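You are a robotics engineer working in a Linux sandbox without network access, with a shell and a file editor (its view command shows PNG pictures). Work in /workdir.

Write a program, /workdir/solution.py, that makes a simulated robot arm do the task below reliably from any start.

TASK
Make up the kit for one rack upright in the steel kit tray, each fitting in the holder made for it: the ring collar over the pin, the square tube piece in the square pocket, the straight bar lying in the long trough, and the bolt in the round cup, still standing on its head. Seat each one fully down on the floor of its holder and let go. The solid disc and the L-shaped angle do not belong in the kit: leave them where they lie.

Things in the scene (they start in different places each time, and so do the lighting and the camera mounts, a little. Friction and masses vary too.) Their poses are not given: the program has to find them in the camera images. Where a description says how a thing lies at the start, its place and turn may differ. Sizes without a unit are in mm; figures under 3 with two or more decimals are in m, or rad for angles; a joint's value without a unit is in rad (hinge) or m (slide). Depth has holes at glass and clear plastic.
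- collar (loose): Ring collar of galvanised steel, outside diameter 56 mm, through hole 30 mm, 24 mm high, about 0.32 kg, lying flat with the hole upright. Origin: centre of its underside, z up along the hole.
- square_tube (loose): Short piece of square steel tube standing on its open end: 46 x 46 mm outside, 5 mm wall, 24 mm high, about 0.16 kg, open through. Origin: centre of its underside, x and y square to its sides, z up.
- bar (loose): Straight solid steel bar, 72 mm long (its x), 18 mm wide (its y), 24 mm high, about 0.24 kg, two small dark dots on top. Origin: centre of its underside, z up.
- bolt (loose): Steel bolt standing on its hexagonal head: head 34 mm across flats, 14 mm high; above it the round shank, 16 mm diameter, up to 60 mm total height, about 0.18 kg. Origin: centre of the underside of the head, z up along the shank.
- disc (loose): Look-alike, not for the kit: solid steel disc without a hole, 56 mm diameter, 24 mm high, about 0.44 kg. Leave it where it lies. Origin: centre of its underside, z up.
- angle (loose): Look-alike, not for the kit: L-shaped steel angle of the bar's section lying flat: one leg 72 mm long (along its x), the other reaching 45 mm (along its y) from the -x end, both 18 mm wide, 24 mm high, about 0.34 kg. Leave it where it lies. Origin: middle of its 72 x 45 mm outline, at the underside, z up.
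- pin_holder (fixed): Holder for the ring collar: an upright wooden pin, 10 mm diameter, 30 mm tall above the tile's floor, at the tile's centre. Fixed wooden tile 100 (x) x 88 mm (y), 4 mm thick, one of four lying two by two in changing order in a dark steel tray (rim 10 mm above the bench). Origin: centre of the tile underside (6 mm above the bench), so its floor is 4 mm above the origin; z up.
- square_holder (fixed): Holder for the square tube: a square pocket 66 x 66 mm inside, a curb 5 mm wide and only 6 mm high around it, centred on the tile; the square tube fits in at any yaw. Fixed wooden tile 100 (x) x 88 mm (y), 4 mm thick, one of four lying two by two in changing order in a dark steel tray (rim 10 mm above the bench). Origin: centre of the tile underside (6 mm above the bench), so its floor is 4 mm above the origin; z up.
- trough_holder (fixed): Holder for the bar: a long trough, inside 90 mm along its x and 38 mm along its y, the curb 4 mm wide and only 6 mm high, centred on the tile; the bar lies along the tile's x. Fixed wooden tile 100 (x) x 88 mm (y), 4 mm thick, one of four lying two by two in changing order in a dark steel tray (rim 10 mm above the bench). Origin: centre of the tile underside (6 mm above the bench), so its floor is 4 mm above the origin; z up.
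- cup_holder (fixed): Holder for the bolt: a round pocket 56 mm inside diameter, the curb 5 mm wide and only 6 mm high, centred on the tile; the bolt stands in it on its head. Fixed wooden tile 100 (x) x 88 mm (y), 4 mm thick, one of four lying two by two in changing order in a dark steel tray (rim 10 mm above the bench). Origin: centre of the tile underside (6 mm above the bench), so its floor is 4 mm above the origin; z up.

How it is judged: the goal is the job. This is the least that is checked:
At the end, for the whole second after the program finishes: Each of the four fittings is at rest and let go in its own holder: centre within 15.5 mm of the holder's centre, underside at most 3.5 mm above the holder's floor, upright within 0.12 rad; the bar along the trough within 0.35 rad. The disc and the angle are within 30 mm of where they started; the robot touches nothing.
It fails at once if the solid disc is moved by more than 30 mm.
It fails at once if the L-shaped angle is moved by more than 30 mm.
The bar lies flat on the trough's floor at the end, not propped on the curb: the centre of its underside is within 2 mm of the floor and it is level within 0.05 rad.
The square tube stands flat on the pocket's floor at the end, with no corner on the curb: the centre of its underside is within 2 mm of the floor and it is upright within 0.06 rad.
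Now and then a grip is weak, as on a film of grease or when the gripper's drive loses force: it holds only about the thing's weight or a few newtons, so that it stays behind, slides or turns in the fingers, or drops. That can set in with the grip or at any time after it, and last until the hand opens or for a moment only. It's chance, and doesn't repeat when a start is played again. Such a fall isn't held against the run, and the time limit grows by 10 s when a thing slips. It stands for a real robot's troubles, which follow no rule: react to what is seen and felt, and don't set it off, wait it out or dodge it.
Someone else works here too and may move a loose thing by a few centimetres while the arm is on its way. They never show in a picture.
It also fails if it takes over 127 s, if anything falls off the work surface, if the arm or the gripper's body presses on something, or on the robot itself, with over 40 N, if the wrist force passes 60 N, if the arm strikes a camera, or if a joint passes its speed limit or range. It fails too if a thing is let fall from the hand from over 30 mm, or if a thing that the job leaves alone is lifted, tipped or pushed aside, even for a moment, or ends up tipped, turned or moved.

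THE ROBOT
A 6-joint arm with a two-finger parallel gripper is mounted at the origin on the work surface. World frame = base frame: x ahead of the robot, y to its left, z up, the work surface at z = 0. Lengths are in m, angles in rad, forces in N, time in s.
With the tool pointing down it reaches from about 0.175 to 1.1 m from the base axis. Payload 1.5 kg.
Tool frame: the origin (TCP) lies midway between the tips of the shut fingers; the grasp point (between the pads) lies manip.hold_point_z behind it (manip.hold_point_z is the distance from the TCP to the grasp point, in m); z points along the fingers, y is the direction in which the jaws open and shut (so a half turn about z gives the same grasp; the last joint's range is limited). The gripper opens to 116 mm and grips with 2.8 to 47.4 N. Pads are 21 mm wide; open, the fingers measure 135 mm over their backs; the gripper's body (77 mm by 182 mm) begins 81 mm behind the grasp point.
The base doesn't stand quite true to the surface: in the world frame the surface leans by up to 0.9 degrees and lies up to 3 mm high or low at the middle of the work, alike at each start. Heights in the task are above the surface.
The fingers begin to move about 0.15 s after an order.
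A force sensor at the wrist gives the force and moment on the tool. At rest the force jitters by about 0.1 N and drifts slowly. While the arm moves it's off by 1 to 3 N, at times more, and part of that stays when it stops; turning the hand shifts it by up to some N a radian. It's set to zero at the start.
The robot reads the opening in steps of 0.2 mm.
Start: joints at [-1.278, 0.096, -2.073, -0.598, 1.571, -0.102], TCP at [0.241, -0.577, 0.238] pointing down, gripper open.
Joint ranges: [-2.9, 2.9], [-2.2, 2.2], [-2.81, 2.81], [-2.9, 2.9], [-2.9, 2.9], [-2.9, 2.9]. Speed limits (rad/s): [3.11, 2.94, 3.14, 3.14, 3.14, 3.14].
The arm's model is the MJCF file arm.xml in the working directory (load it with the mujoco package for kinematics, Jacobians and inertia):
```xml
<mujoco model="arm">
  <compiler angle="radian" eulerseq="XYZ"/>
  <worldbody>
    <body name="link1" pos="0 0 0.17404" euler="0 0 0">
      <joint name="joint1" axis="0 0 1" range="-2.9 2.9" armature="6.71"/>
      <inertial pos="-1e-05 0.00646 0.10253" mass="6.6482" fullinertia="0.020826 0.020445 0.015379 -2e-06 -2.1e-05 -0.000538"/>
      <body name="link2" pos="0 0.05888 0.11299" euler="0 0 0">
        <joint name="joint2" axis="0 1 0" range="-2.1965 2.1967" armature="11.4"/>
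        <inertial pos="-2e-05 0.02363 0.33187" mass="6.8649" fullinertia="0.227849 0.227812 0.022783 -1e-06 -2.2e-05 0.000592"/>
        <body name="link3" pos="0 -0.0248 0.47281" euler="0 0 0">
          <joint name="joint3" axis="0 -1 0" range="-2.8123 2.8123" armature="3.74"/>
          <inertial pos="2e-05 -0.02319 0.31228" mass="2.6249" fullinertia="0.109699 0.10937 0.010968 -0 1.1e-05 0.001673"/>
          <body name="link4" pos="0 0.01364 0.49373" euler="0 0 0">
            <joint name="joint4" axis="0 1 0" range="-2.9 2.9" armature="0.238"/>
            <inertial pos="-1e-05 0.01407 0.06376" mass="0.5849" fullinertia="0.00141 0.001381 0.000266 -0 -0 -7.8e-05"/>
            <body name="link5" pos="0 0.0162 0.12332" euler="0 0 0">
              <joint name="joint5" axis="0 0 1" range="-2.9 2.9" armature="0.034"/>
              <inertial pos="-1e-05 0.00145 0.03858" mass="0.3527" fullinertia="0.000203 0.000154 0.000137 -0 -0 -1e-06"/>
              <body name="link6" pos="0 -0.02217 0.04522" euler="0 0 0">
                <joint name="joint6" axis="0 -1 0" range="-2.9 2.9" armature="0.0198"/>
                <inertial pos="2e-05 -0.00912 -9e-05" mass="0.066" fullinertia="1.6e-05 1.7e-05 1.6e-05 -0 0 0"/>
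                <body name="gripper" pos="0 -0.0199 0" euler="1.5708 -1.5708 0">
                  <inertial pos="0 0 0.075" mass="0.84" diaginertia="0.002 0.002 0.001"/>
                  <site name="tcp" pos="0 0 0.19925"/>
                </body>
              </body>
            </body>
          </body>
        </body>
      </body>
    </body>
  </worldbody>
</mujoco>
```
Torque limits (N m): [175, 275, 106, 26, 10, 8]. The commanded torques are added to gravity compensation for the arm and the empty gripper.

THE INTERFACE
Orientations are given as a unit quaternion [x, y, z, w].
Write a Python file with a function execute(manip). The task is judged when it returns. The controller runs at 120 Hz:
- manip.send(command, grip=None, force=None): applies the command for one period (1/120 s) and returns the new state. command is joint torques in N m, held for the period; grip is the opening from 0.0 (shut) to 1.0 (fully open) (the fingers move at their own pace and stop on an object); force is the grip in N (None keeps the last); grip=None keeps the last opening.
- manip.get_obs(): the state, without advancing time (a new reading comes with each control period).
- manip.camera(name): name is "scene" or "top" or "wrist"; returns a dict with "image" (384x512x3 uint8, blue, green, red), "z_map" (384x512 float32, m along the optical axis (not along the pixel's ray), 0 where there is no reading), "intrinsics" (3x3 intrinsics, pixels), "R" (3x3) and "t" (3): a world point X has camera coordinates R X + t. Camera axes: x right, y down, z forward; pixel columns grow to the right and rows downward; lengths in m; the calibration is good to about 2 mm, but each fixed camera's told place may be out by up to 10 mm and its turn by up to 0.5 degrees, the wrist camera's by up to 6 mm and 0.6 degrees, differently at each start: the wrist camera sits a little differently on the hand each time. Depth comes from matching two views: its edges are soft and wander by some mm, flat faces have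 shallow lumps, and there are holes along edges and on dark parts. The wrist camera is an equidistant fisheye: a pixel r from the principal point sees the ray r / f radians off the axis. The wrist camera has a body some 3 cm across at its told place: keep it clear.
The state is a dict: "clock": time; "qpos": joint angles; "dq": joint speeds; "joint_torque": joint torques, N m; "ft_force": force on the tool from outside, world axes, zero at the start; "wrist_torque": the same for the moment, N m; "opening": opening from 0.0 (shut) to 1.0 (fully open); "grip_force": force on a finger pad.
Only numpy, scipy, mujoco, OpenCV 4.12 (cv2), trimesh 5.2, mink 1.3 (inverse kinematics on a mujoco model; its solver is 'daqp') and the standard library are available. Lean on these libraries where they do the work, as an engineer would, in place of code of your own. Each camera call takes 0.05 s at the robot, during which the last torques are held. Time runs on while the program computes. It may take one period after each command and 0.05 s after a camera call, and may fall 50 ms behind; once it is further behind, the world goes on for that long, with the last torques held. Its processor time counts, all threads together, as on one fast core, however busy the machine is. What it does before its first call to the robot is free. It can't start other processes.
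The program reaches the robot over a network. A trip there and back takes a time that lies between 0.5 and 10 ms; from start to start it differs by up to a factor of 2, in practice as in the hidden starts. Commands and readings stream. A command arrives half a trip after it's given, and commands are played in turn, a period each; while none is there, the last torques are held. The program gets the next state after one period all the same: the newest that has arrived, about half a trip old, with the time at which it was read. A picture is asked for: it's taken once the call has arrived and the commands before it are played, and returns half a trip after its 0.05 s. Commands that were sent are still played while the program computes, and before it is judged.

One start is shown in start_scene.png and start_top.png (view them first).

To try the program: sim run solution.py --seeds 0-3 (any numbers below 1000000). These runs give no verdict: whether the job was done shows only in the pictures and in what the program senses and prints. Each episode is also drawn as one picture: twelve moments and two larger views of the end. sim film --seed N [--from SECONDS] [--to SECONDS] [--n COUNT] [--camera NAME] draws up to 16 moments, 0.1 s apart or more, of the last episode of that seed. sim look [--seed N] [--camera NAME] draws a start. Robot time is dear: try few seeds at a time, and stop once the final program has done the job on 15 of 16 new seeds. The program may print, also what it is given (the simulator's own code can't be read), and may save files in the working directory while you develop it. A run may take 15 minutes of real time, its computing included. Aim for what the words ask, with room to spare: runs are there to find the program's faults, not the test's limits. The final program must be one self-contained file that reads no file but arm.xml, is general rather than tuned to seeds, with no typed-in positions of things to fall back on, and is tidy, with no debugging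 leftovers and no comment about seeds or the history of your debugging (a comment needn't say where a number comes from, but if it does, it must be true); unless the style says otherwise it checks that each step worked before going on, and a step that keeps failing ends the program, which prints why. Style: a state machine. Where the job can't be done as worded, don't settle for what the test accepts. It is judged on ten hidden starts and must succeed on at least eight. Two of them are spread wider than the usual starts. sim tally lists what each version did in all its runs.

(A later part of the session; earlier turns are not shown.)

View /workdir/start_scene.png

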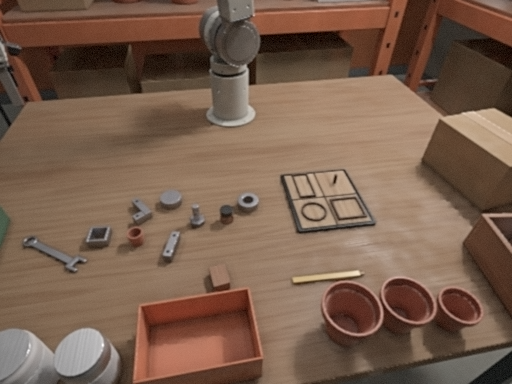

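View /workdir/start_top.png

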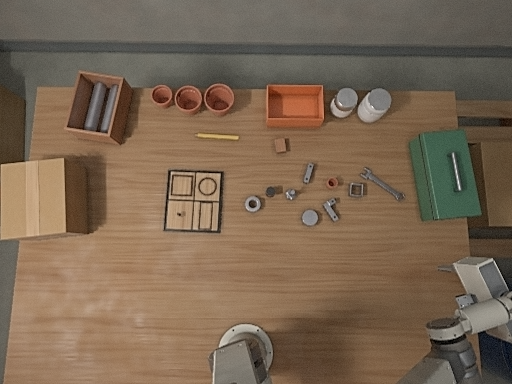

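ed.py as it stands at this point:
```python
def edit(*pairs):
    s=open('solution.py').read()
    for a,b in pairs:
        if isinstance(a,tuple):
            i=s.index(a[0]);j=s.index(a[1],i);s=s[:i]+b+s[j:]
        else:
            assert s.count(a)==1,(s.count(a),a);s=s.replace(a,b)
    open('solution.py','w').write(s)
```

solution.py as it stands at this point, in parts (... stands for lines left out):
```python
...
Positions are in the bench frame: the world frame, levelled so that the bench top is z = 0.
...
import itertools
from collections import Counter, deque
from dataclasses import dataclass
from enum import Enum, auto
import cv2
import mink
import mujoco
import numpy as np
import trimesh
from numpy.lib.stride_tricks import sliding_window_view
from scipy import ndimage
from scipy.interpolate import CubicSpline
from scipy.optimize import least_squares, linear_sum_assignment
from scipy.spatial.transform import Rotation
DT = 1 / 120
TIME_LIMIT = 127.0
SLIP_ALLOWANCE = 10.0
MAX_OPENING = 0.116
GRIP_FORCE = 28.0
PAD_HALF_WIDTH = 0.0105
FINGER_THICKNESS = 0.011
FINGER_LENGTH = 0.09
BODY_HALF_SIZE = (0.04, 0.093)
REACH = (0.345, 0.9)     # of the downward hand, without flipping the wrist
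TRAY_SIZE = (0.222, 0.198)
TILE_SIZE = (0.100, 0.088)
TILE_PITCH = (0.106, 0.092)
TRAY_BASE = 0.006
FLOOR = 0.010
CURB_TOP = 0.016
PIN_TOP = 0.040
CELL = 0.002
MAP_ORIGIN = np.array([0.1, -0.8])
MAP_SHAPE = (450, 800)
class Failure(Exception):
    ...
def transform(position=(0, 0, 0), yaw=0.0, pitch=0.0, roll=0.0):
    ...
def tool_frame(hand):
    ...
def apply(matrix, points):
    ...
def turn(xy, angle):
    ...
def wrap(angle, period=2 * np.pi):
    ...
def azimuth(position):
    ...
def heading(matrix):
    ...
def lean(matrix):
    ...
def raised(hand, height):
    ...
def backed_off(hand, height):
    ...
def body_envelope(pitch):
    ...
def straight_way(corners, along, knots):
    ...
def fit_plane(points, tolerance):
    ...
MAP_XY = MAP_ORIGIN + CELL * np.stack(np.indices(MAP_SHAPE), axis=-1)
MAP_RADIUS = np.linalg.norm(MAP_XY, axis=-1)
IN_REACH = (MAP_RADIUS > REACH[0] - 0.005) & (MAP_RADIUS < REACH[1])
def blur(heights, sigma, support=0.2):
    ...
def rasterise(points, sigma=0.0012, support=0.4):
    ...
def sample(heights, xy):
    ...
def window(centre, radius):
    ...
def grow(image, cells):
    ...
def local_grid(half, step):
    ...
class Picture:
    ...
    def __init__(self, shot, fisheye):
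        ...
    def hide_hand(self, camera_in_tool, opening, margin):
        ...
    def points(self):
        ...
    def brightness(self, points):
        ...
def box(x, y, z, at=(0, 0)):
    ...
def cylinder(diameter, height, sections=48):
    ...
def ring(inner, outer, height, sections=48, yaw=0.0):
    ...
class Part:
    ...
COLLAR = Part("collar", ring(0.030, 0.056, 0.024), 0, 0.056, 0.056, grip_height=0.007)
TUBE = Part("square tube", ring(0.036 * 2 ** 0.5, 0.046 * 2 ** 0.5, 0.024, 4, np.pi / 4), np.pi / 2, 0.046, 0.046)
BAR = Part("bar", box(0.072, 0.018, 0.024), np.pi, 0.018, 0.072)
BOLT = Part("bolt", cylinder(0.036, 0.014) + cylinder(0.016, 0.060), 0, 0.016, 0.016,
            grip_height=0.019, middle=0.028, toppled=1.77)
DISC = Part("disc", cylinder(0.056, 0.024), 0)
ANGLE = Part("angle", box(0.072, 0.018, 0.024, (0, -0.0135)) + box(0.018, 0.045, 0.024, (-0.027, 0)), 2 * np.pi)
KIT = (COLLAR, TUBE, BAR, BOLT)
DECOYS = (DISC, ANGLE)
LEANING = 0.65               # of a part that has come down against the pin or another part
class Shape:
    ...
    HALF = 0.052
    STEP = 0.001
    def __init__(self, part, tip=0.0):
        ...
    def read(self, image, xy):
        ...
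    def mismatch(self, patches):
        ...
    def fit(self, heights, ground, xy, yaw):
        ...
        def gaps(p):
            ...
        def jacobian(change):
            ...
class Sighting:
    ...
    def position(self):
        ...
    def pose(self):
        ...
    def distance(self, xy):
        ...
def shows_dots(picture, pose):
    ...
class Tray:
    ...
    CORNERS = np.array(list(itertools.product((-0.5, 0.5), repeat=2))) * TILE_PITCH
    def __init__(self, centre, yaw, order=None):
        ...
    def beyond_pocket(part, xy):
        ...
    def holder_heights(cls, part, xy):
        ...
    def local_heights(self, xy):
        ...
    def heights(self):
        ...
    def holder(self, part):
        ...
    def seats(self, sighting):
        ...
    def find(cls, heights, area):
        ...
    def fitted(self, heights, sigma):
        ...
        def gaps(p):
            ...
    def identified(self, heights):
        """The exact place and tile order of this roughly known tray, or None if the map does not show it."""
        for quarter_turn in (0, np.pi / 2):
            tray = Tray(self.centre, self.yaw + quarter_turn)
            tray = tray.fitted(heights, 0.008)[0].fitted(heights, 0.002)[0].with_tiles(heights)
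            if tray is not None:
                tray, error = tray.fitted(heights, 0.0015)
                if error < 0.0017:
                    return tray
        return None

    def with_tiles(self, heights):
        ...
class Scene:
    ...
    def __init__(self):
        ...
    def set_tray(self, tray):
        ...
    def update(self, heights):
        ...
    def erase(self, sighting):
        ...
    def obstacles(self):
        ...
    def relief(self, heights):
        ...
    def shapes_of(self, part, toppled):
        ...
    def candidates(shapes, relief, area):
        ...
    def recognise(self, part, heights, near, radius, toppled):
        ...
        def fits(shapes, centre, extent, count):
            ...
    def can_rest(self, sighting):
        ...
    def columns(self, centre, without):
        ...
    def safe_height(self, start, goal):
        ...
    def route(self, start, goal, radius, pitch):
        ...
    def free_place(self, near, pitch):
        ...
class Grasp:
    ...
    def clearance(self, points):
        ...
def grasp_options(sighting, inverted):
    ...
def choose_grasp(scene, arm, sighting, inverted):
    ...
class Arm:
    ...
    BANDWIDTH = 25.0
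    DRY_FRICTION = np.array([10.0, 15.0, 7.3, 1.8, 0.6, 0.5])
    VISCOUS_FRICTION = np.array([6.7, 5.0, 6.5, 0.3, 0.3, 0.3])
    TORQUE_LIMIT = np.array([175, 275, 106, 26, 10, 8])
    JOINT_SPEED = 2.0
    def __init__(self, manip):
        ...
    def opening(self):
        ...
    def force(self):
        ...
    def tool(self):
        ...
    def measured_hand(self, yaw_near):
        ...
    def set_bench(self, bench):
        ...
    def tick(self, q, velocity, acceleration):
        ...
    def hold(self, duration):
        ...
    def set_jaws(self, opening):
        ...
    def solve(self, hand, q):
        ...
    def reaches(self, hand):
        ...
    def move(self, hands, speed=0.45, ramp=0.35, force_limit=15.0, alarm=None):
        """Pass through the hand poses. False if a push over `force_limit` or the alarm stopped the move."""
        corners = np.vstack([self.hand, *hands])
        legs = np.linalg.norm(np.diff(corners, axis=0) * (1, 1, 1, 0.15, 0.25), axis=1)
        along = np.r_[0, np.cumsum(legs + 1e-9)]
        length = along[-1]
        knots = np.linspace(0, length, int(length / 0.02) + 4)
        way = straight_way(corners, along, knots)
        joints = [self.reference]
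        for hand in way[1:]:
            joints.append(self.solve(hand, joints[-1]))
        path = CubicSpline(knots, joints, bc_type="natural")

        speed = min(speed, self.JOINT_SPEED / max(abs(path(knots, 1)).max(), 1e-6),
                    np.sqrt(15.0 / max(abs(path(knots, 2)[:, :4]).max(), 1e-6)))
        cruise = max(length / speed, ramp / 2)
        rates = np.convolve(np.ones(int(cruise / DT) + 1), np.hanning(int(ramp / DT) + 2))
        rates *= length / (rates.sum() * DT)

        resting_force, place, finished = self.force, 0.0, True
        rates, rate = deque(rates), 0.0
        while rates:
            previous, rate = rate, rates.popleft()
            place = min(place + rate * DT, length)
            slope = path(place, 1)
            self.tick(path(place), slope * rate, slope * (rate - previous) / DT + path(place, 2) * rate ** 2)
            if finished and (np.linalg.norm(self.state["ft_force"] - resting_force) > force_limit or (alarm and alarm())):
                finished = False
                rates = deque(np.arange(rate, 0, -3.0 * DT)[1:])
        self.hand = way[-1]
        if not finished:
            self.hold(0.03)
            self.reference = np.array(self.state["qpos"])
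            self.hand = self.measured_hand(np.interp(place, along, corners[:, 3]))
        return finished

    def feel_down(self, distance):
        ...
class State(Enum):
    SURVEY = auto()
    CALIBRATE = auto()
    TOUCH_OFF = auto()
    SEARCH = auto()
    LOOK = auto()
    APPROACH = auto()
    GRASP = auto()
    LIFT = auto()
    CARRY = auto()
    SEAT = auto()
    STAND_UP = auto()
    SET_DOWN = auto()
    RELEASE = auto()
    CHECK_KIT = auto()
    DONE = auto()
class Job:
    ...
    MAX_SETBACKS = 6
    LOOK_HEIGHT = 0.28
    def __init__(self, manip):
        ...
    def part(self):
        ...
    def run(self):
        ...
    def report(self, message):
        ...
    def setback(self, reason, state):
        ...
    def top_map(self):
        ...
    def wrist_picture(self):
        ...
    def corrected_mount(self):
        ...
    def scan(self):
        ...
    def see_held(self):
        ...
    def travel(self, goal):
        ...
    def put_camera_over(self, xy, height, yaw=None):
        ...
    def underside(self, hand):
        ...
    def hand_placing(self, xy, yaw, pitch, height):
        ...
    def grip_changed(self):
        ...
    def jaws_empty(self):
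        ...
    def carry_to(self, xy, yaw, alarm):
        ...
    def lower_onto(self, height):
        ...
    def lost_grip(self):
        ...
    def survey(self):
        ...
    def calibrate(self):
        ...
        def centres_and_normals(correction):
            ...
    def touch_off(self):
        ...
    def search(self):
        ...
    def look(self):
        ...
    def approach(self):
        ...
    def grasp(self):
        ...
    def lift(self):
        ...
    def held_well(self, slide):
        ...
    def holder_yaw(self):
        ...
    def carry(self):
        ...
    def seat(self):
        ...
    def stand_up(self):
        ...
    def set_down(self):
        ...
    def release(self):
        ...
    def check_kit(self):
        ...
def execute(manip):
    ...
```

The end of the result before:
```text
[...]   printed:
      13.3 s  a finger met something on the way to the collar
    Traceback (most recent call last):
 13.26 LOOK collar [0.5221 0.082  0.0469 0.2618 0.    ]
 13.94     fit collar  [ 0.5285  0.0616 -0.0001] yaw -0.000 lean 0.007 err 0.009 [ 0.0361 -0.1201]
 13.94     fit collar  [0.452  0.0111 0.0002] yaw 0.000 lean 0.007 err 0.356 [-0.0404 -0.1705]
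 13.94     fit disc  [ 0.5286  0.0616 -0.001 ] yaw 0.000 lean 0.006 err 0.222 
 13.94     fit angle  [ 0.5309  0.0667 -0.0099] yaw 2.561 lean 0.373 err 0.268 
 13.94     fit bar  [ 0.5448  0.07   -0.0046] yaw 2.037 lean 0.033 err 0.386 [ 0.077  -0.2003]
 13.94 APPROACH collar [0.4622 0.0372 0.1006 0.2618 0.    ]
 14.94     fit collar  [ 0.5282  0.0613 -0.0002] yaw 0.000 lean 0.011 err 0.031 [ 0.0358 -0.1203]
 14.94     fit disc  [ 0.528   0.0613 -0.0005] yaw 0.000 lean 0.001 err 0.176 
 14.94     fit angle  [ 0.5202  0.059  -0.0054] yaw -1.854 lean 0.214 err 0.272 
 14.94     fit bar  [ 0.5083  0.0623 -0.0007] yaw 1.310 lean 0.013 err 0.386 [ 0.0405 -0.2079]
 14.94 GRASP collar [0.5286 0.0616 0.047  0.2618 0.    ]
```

```bash
cd /workdir; python - <<'E'
from ed import edit
edit(("if error < 0.0017:","if error < 0.002:"),
('''            if finished and (np.linalg.norm(self.state["ft_force"] - resting_force) > force_limit or (alarm and alarm())):
''','''            pushed = np.linalg.norm(self.state["ft_force"] - resting_force) > force_limit
            if finished and (pushed or (alarm and alarm())):
'''))
E
sed -n '1,/^class State/p' solution.py | grep -n "#\|\"\"\"" | cut -c1-150; sim run solution.py --seeds 1000-1007
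```

```text
1:"""Make up the rack kit: put the collar, square tube, bar and bolt into their holders.
8:"""
35:REACH = (0.345, 0.9)     # of the downward hand, without flipping the wrist
51:    """The job cannot go on."""
54:# ---------------------------------------------------------------- geometry
97:    """The hand drawn back along its fingers until it is `height` higher."""
103:    """The radius that the gripper's body takes up around the TCP, and its height over the TCP."""
109:    """Hand poses on straight lines between the corners, bent outward where the base is too near."""
116:    """A frame whose xy plane is the bench top, from points that lie mostly on it."""
129:# ---------------------------------------------------------------- height maps (NaN: not seen)
137:    """Gaussian blur over the cells that were seen; holes with enough `support` around them get filled."""
145:    """The mean height of the uppermost points in each cell."""
164:    """The slices of the map that cover a square around `centre`."""
181:    """One camera picture, as points in the camera's frame."""
202:            # Soft edges on the far side of things are snapped to the nearer or the farther surface.
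223:        """Mean grey level where the fisheye sees the given points."""
229:# ---------------------------------------------------------------- things
247:    period: float            # yaw after which it looks the same; 0: round
248:    width: float = 0.0       # between the jaws, along its y
249:    length: float = 0.0      # between the jaws, along its x
251:    middle: float = 0.012    # where on its axis it is held to be stood up
264:LEANING = 0.65               # of a part that has come down against the pin or another part
268:    """How a part looks from above, upright or tipped by an angle with its top towards +x."""
311:        """For each coarse patch, the least relative squared error over all yaws, and that yaw."""
321:        """Refine a rough place and yaw to a full pose: the outline gives the place, the top faces the tilt."""
357:    frame: np.ndarray   # of the shape: under its middle, z up
358:    error: float        # relative squared misfit, with a margin around the outline
359:    inner_error: float  # the same within the outline, where neighbours do not count
367:        """The frame of the part itself."""
371:        """Distance of map points from the part's outline."""
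377:    """Whether the face of the bar that `pose` takes for its top bears the two dark dots."""
385:    """The tray's place and the order of its tiles."""
394:        """How far points, given from the holder's centre, lie outside the inner wall of its curb."""
427:        """Whether the sighted part stands flat on its holder's floor, clear of the curb."""
439:        """The best place for a flat rectangle of the tray's size within the mask `area`."""
455:        """This tray moved to where it best explains the map, and the root mean square of what is left."""
471:        """The exact place and tile order of this roughly known tray, or None if the map does not show it."""
482:        """This tray with each holder given to the tile that shows it."""
495:    """What is known of the bench: the latest height seen at each place, and the tray."""
522:        """Coarse map of the heights of loose things over what they lie on."""
532:        """Likely (shape, place, yaw) of the shapes within the mask `area`, best first."""
544:        """The part as a fresh wrist map shows it around `near`, unless another thing fits better; or None."""
564:        """Whether a thing could lie like this: not sunk into the bench or the tray, nor high over them."""
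571:        """Points on and in everything that stands near `centre`, apart from the sighted part."""
580:        """The lowest TCP height at which the open hand clears everything on a straight way."""
591:        """A way (x, y, underside height) for a carried part: low, short, and over as few things as may be."""
616:        """The nearest place with bare bench, and with room for a hand that leans by `pitch` either way."""
635:        """How far the points stay from the fingers and the body as the hand comes in and shuts."""
639:        fingers = np.max([x - PAD_HALF_WIDTH, across, 3 * z], axis=0)  # Heights are better known than outlines.
645:    """Ways to take the part, each with a penalty; pitched ones serve to tip it upright."""
686:# ---------------------------------------------------------------- arm
689:    """Computed-torque control with friction compensation, and guarded moves of the hand."""
724:        """The measured tool frame."""
757:        """Open or shut the jaws and wait until they have stopped."""
777:        """Whether the arm can take this pose and come to it from above."""
787:        """Pass through the hand poses. False if a push over `force_limit` or the alarm stopped the move."""
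824:        """Creep down by at most `distance`; True if something was touched."""
828:# ---------------------------------------------------------------- the job
seed 1000: ran (60.84 s, 0.88 s of it while the program computed)
  peaks (forces smoothed over 0.04 s; joint_speed as a share of its limit): {'wrist_N': 12.35, 'joint_speed': 0.64}; upsets: ['collar was moved 30 mm at 1.4 s']
  printed:
      19.4 s  the collar is seated
      31.2 s  the square tube is seated
      35.9 s  the bar shifted in the fingers
      47.6 s  the bar is seated
      58.3 s  the bolt is seated
      59.0 s  the kit is complete
seed 1001: ran (55.63 s, 0.53 s of it while the program computed)
  peaks (forces smoothed over 0.04 s; joint_speed as a share of its limit): {'wrist_N': 13.83, 'joint_speed': 0.64}; upsets: ['collar was moved 31 mm at 1.8 s']
  printed:
      18.9 s  the collar is seated
      29.8 s  the square tube is seated
      40.4 s  the bar is seated
      53.1 s  the bolt is seated
      53.8 s  the kit is complete
seed 1002: ran (57.61 s, 0.72 s of it while the program computed)
  peaks (forces smoothed over 0.04 s; joint_speed as a share of its limit): {'wrist_N': 17.29, 'joint_speed': 0.64}
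  printed:
      22.0 s  the collar is seated
      33.0 s  the square tube is seated
      43.6 s  the bar is seated
      55.1 s  the bolt is seated
      55.8 s  the kit is complete
seed 1003: ran (69.62 s, 0.63 s of it while the program computed)
  peaks (forces smoothed over 0.04 s; joint_speed as a share of its limit): {'wrist_N': 14.15, 'joint_speed': 0.64}; upsets: ['collar was moved 34 mm at 1.8 s']
  printed:
      19.3 s  the collar is seated
      24.3 s  the square tube shifted in the fingers
      32.1 s  the square tube shifted in the fingers
      43.7 s  the square tube is seated
      55.3 s  the bar is seated
      67.1 s  the bolt is seated
      67.8 s  the kit is complete
seed 1004: ran (61.86 s, 0.72 s of it while the program computed)
  peaks (forces smoothed over 0.04 s; joint_speed as a share of its limit): {'wrist_N': 14.63, 'joint_speed': 0.64}; upsets: ['collar was moved 32 mm at 1.1 s']
  printed:
      23.1 s  the collar is seated
      34.5 s  the square tube is seated
      46.1 s  the bar is seated
      59.3 s  the bolt is seated
      60.0 s  the kit is complete
seed 1005: ran (62.03 s, 0.65 s of it while the program computed)
  peaks (forces smoothed over 0.04 s; joint_speed as a share of its limit): {'wrist_N': 20.21, 'joint_speed': 0.64}
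  printed:
      21.1 s  the collar is seated
      34.5 s  the square tube is seated
      47.0 s  the bar is seated
      59.5 s  the bolt is seated
      60.2 s  the kit is complete
seed 1006: ran (56.86 s, 0.72 s of it while the program computed)
  peaks (forces smoothed over 0.04 s; joint_speed as a share of its limit): {'wrist_N': 19.98, 'joint_speed': 0.64}; upsets: ['collar was moved 27 mm at 9.4 s']
  printed:
      20.3 s  the collar is seated
      32.5 s  the square tube is seated
      42.1 s  the bar is seated
      54.4 s  the bolt is seated
      55.1 s  the kit is complete
seed 1007: ran (59.8 s, 0.72 s of it while the program computed)
  peaks (forces smoothed over 0.04 s; joint_speed as a share of its limit): {'wrist_N': 18.73, 'joint_speed': 0.64}; upsets: ['collar was moved 19 mm at 9.8 s']
  printed:
      21.0 s  the collar is seated
      31.2 s  the square tube is seated
      44.3 s  the bar is seated
      57.3 s  the bolt is seated
      58.0 s  the kit is complete
seed 1000 drawn, picture: /workdir/pics/film_32_1000.png
seed 1001 drawn, picture: /workdir/pics/film_32_1001.png
seed 1002 drawn, picture: /workdir/pics/film_32_1002.png
seed 1003 drawn, picture: /workdir/pics/film_32_1003.png
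seed 1004 drawn, picture: /workdir/pics/film_32_1004.png
seed 1005 drawn, picture: /workdir/pics/film_32_1005.png
seed 1006 drawn, picture: /workdir/pics/film_32_1006.png
seed 1007 drawn, picture: /workdir/pics/film_32_1007.png
8 run
```

```bash
cd /workdir; sim run solution.py --seeds 1008-1015; python - <<'E'
import cv2,glob,numpy as np
ims=[]
for s in range(1000,1016):
    im=cv2.imread(glob.glob(f'pics/film_*_{s}.png')[0])
    w=cv2.resize(im[735:965,170:430],(390,345));cv2.putText(w,str(s),(5,20),0,.7,(0,255,255),2);ims.append(w)
cv2.imwrite('pics/ends.png',np.vstack([np.hstack(ims[i:i+4]) for i in range(0,16,4)]))
rows=[]
for s in range(1000,1016):
    im=cv2.imread(glob.glob(f'pics/film_*_{s}.png')[0])
    a,b=im[70:190,10:210],im[450+70:450+190,910:1110]
    rows.append(cv2.resize(np.hstack([a,b,cv2.absdiff(a,b)*2]),None,fx=1.6,fy=1.6))
cv2.imwrite('pics/diff.png',np.vstack([np.hstack(rows[i:i+2]) for i in range(0,16,2)]))
E
```

View /workdir/pics/ends.png

View /workdir/pics/diff.png

```text
seed 1008: ran (59.84 s, 0.82 s of it while the program computed)
  peaks (forces smoothed over 0.04 s; joint_speed as a share of its limit): {'wrist_N': 16.32, 'joint_speed': 0.64}; upsets: ['collar was moved 19 mm at 1.7 s']
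  printed:
      22.0 s  the collar is seated
      33.0 s  the square tube is seated
      46.1 s  the bar is seated
      57.3 s  the bolt is seated
      58.0 s  the kit is complete
seed 1009: ran (57.31 s, 0.72 s of it while the program computed)
  peaks (forces smoothed over 0.04 s; joint_speed as a share of its limit): {'wrist_N': 19.43, 'joint_speed': 0.64}; upsets: ['collar was moved 32 mm at 1.4 s']
  printed:
      20.1 s  the collar is seated
      30.9 s  the square tube is seated
      42.6 s  the bar is seated
      54.8 s  the bolt is seated
      55.5 s  the kit is complete
seed 1010: ran (57.78 s, 0.75 s of it while the program computed)
  peaks (forces smoothed over 0.04 s; joint_speed as a share of its limit): {'wrist_N': 12.52, 'joint_speed': 0.64}
  printed:
      20.5 s  the collar is seated
      31.9 s  the square tube is seated
      42.9 s  the bar is seated
      55.2 s  the bolt is seated
      56.0 s  the kit is complete
seed 1011: ran (63.57 s, 0.78 s of it while the program computed)
  peaks (forces smoothed over 0.04 s; joint_speed as a share of its limit): {'wrist_N': 18.9, 'joint_speed': 0.64}; upsets: ['collar was moved 32 mm at 9.5 s']
  printed:
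      20.0 s  the collar is seated
      31.5 s  the square tube is seated
      36.3 s  the bar shifted in the fingers
      48.0 s  the bar is seated
      61.0 s  the bolt is seated
      61.8 s  the kit is complete
seed 1012: ran (59.25 s, 0.64 s of it while the program computed)
  peaks (forces smoothed over 0.04 s; joint_speed as a share of its limit): {'wrist_N': 17.21, 'joint_speed': 0.64}
  printed:
      21.8 s  the collar is seated
      33.4 s  the square tube is seated
      46.0 s  the bar is seated
      56.7 s  the bolt is seated
      57.5 s  the kit is complete
seed 1013: ran (57.73 s, 0.67 s of it while the program computed)
  peaks (forces smoothed over 0.04 s; joint_speed as a share of its limit): {'wrist_N': 17.58, 'joint_speed': 0.64}; upsets: ['collar was moved 30 mm at 10.3 s']
  printed:
      21.8 s  the collar is seated
      31.6 s  the square tube is seated
      43.1 s  the bar is seated
      55.2 s  the bolt is seated
      56.0 s  the kit is complete
seed 1014: ran (59.59 s, 0.71 s of it while the program computed)
  peaks (forces smoothed over 0.04 s; joint_speed as a share of its limit): {'wrist_N': 13.48, 'joint_speed': 0.64}
  printed:
      21.2 s  the collar is seated
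      31.8 s  the square tube is seated
      45.0 s  the bar is seated
      57.1 s  the bolt is seated
      57.8 s  the kit is complete
seed 1015: ran (76.31 s, 0.88 s of it while the program computed)
  peaks (forces smoothed over 0.04 s; joint_speed as a share of its limit): {'wrist_N': 15.45, 'joint_speed': 0.64}; upsets: ['collar was moved 29 mm at 11.6 s']
  printed:
      23.7 s  the collar is seated
      32.0 s  the square tube shifted in the fingers
      41.9 s  the square tube is seated
      54.7 s  the bar is seated
      60.8 s  the bolt shifted in the fingers
      73.7 s  the bolt is seated
      74.5 s  the kit is complete
seed 1008 drawn, picture: /workdir/pics/film_40_1008.png
seed 1009 drawn, picture: /workdir/pics/film_40_1009.png
seed 1010 drawn, picture: /workdir/pics/film_40_1010.png
seed 1011 drawn, picture: /workdir/pics/film_40_1011.png
seed 1012 drawn, picture: /workdir/pics/film_40_1012.png
seed 1013 drawn, picture: /workdir/pics/film_40_1013.png
seed 1014 drawn, picture: /workdir/pics/film_40_1014.png
seed 1015 drawn, picture: /workdir/pics/film_40_1015.png
8 run
```

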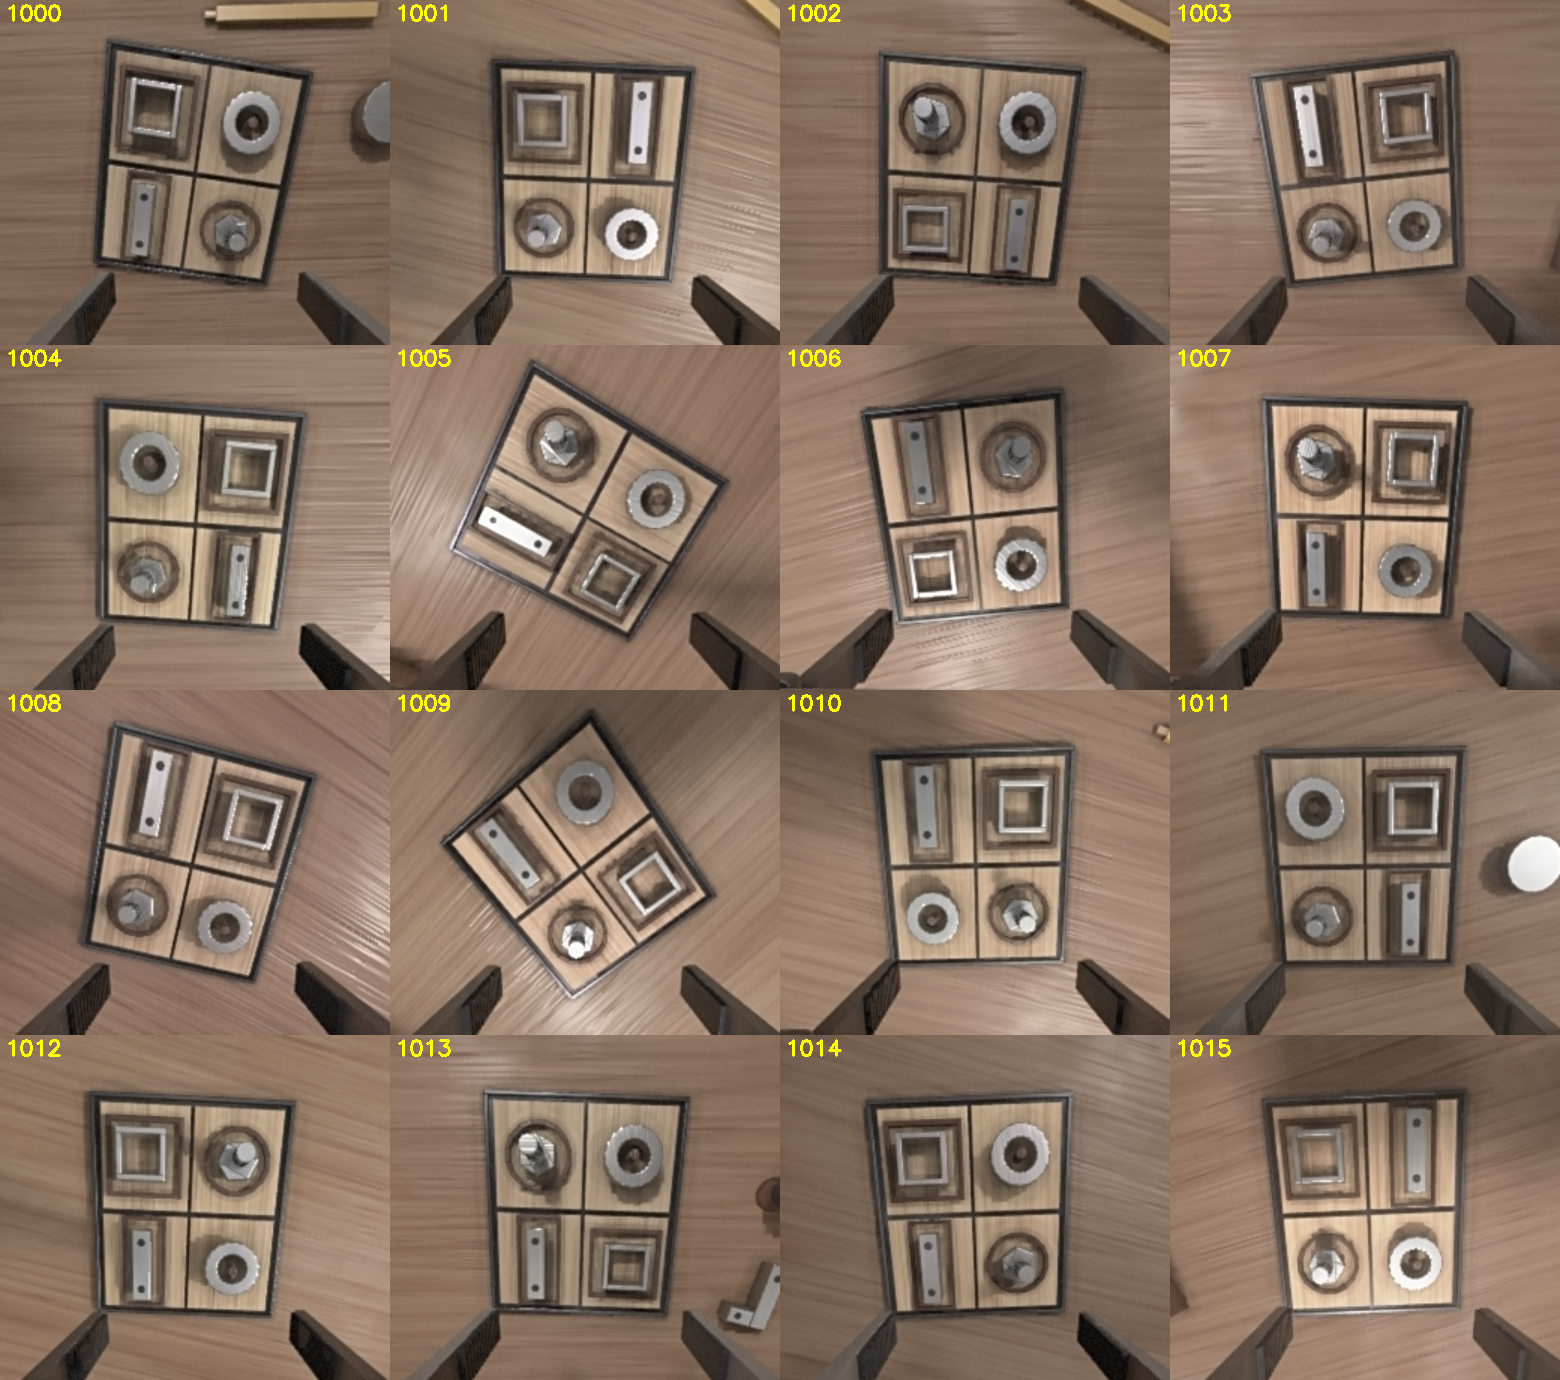

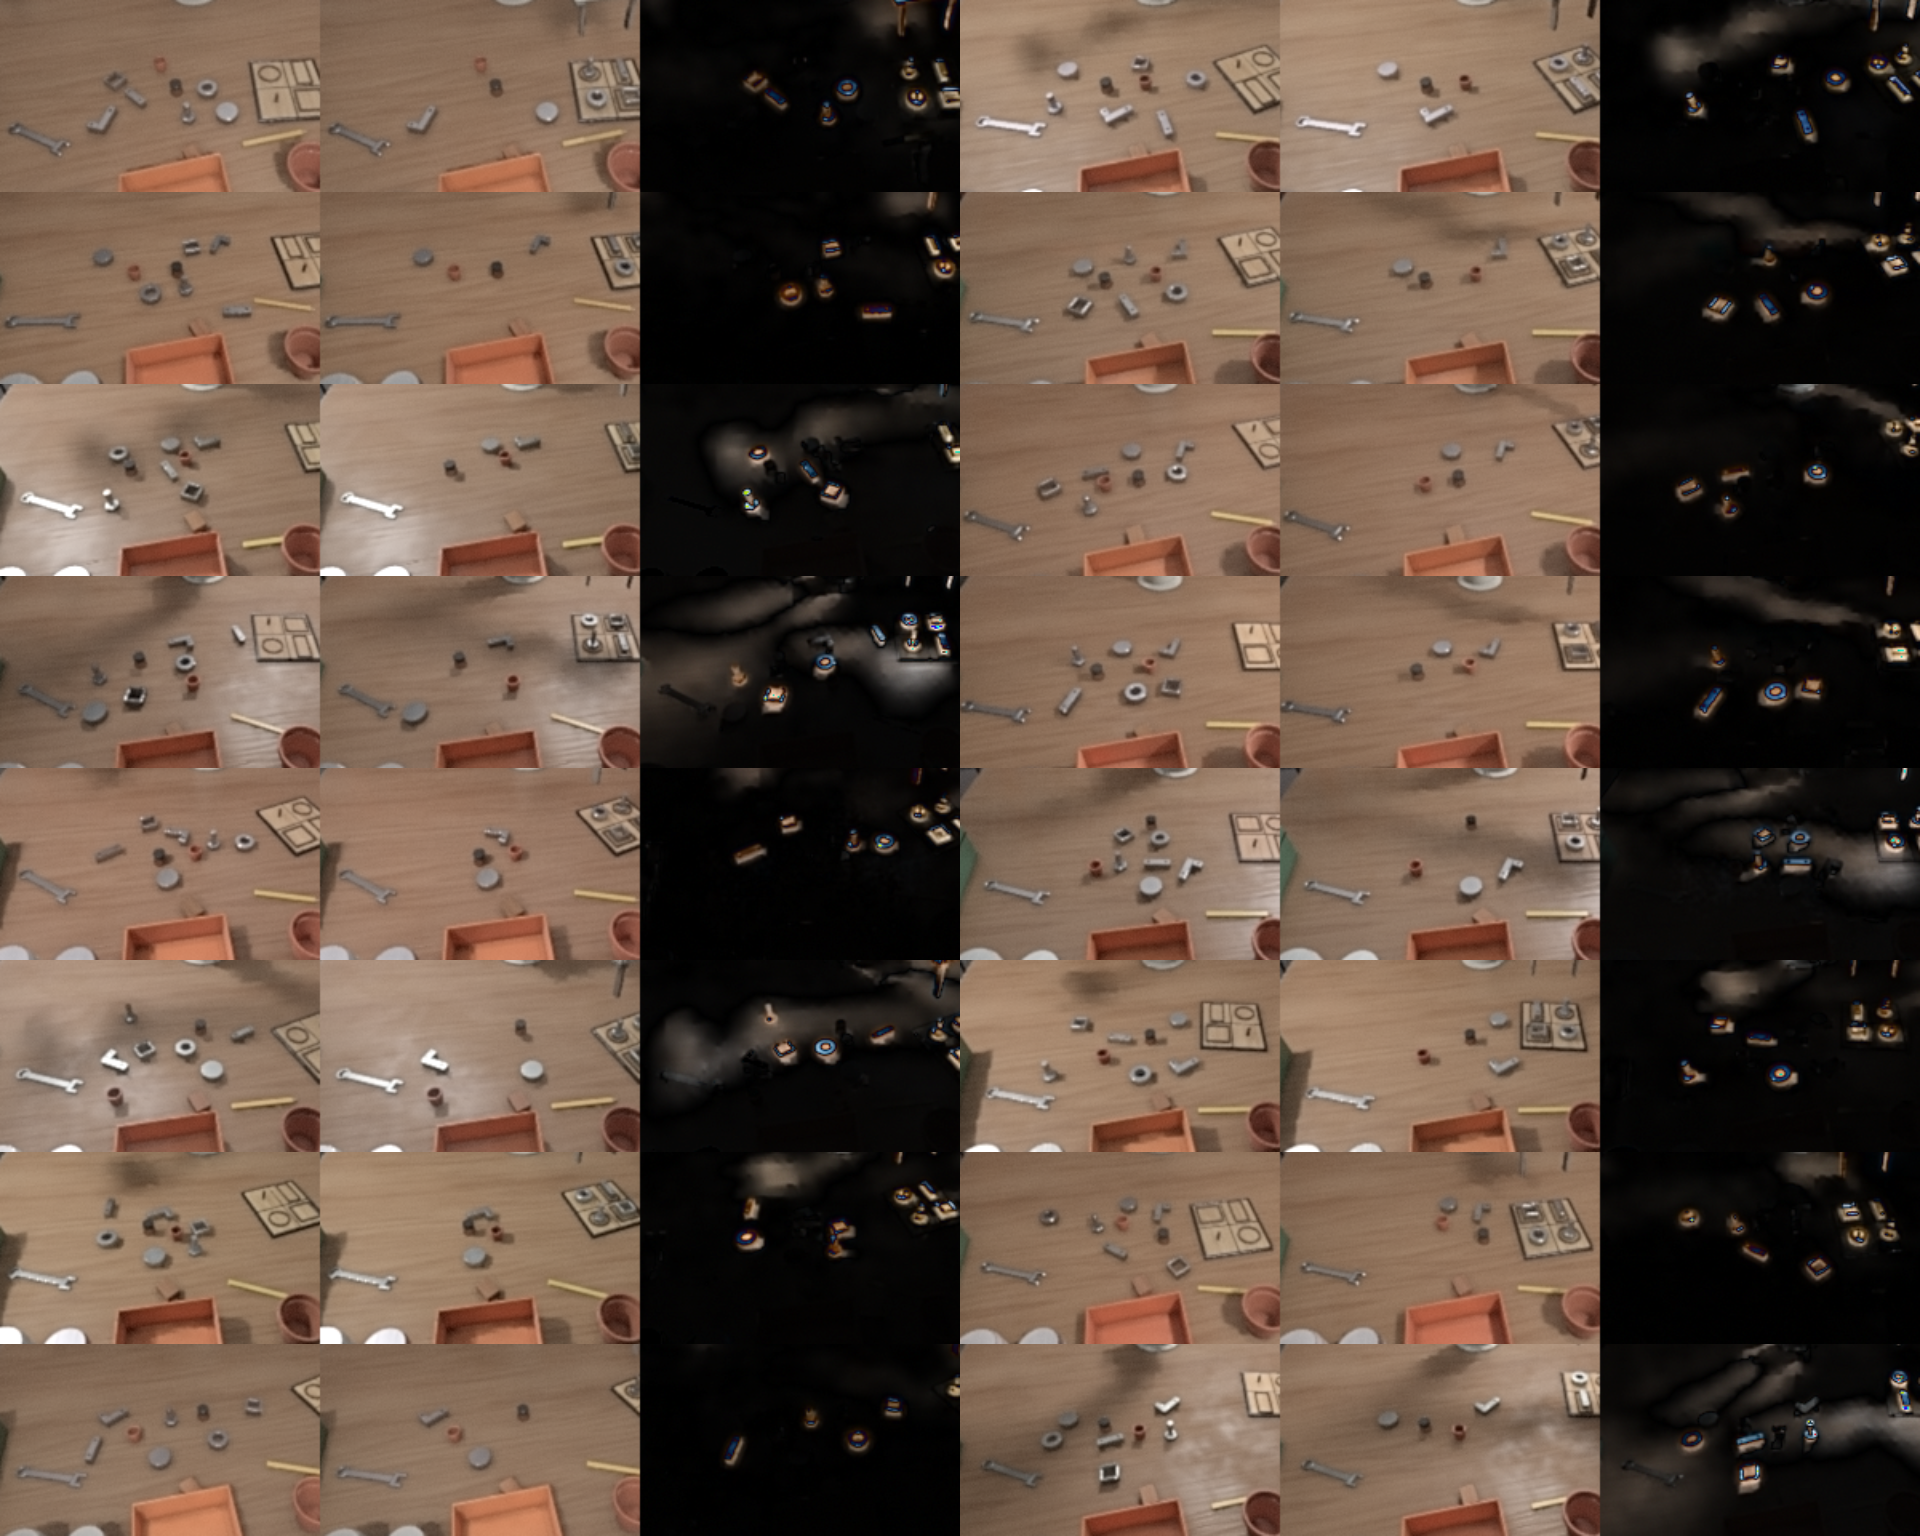

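```bash
cd /workdir; sim tally | cut -c1-220 | tail -50; mkdir -p devtools; mv an*.py dev*.py ed.py lg.py off*.py probe.py vw.py devtools/; rm -rf data old __pycache__; ls; grep -n "open(\|from_xml" solution.py
```

```text
version 1, probe.py: 2 runs, on seeds 1-2; peak wrist force 1 N, highest fall 0 mm, largest shift of a thing to be left alone 0 mm
version 2, dev.py: 9 runs, on seeds 1-5; peak wrist force 21 N, highest fall 0 mm, largest shift of a thing to be left alone 0 mm
version 3, dev_topple.py: 1 runs, on seeds 6; peak wrist force 15 N, highest fall 0 mm, largest shift of a thing to be left alone 0 mm
version 4, dev_topple.py: 1 runs, on seeds 6; peak wrist force 15 N, highest fall 3 mm, largest shift of a thing to be left alone 0 mm
version 5, dev_topple.py: 1 runs, on seeds 7; peak wrist force 14 N, highest fall 0 mm, largest shift of a thing to be left alone 0 mm
version 6, dev_drop.py: 8 runs, on seeds 8-12; peak wrist force 19 N, highest fall 26 mm, largest shift of a thing to be left alone 0 mm
version 7, dev_drop2.py: 1 runs, on seeds 11; peak wrist force 19 N, highest fall 7 mm, largest shift of a thing to be left alone 0 mm
version 8, dev_hit.py: 1 runs, on seeds 1; peak wrist force 17 N, highest fall 0 mm, largest shift of a thing to be left alone 0 mm
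version 9, solution.py as it stands: 16 runs, on seeds 1000-1015; peak wrist force 20 N, highest fall 0 mm, largest shift of a thing to be left alone 0 mm
arm.xml
devtools
pics
solution.py
start_scene.png
start_top.png
698:        self.model = mujoco.MjModel.from_xml_path("arm.xml")
```

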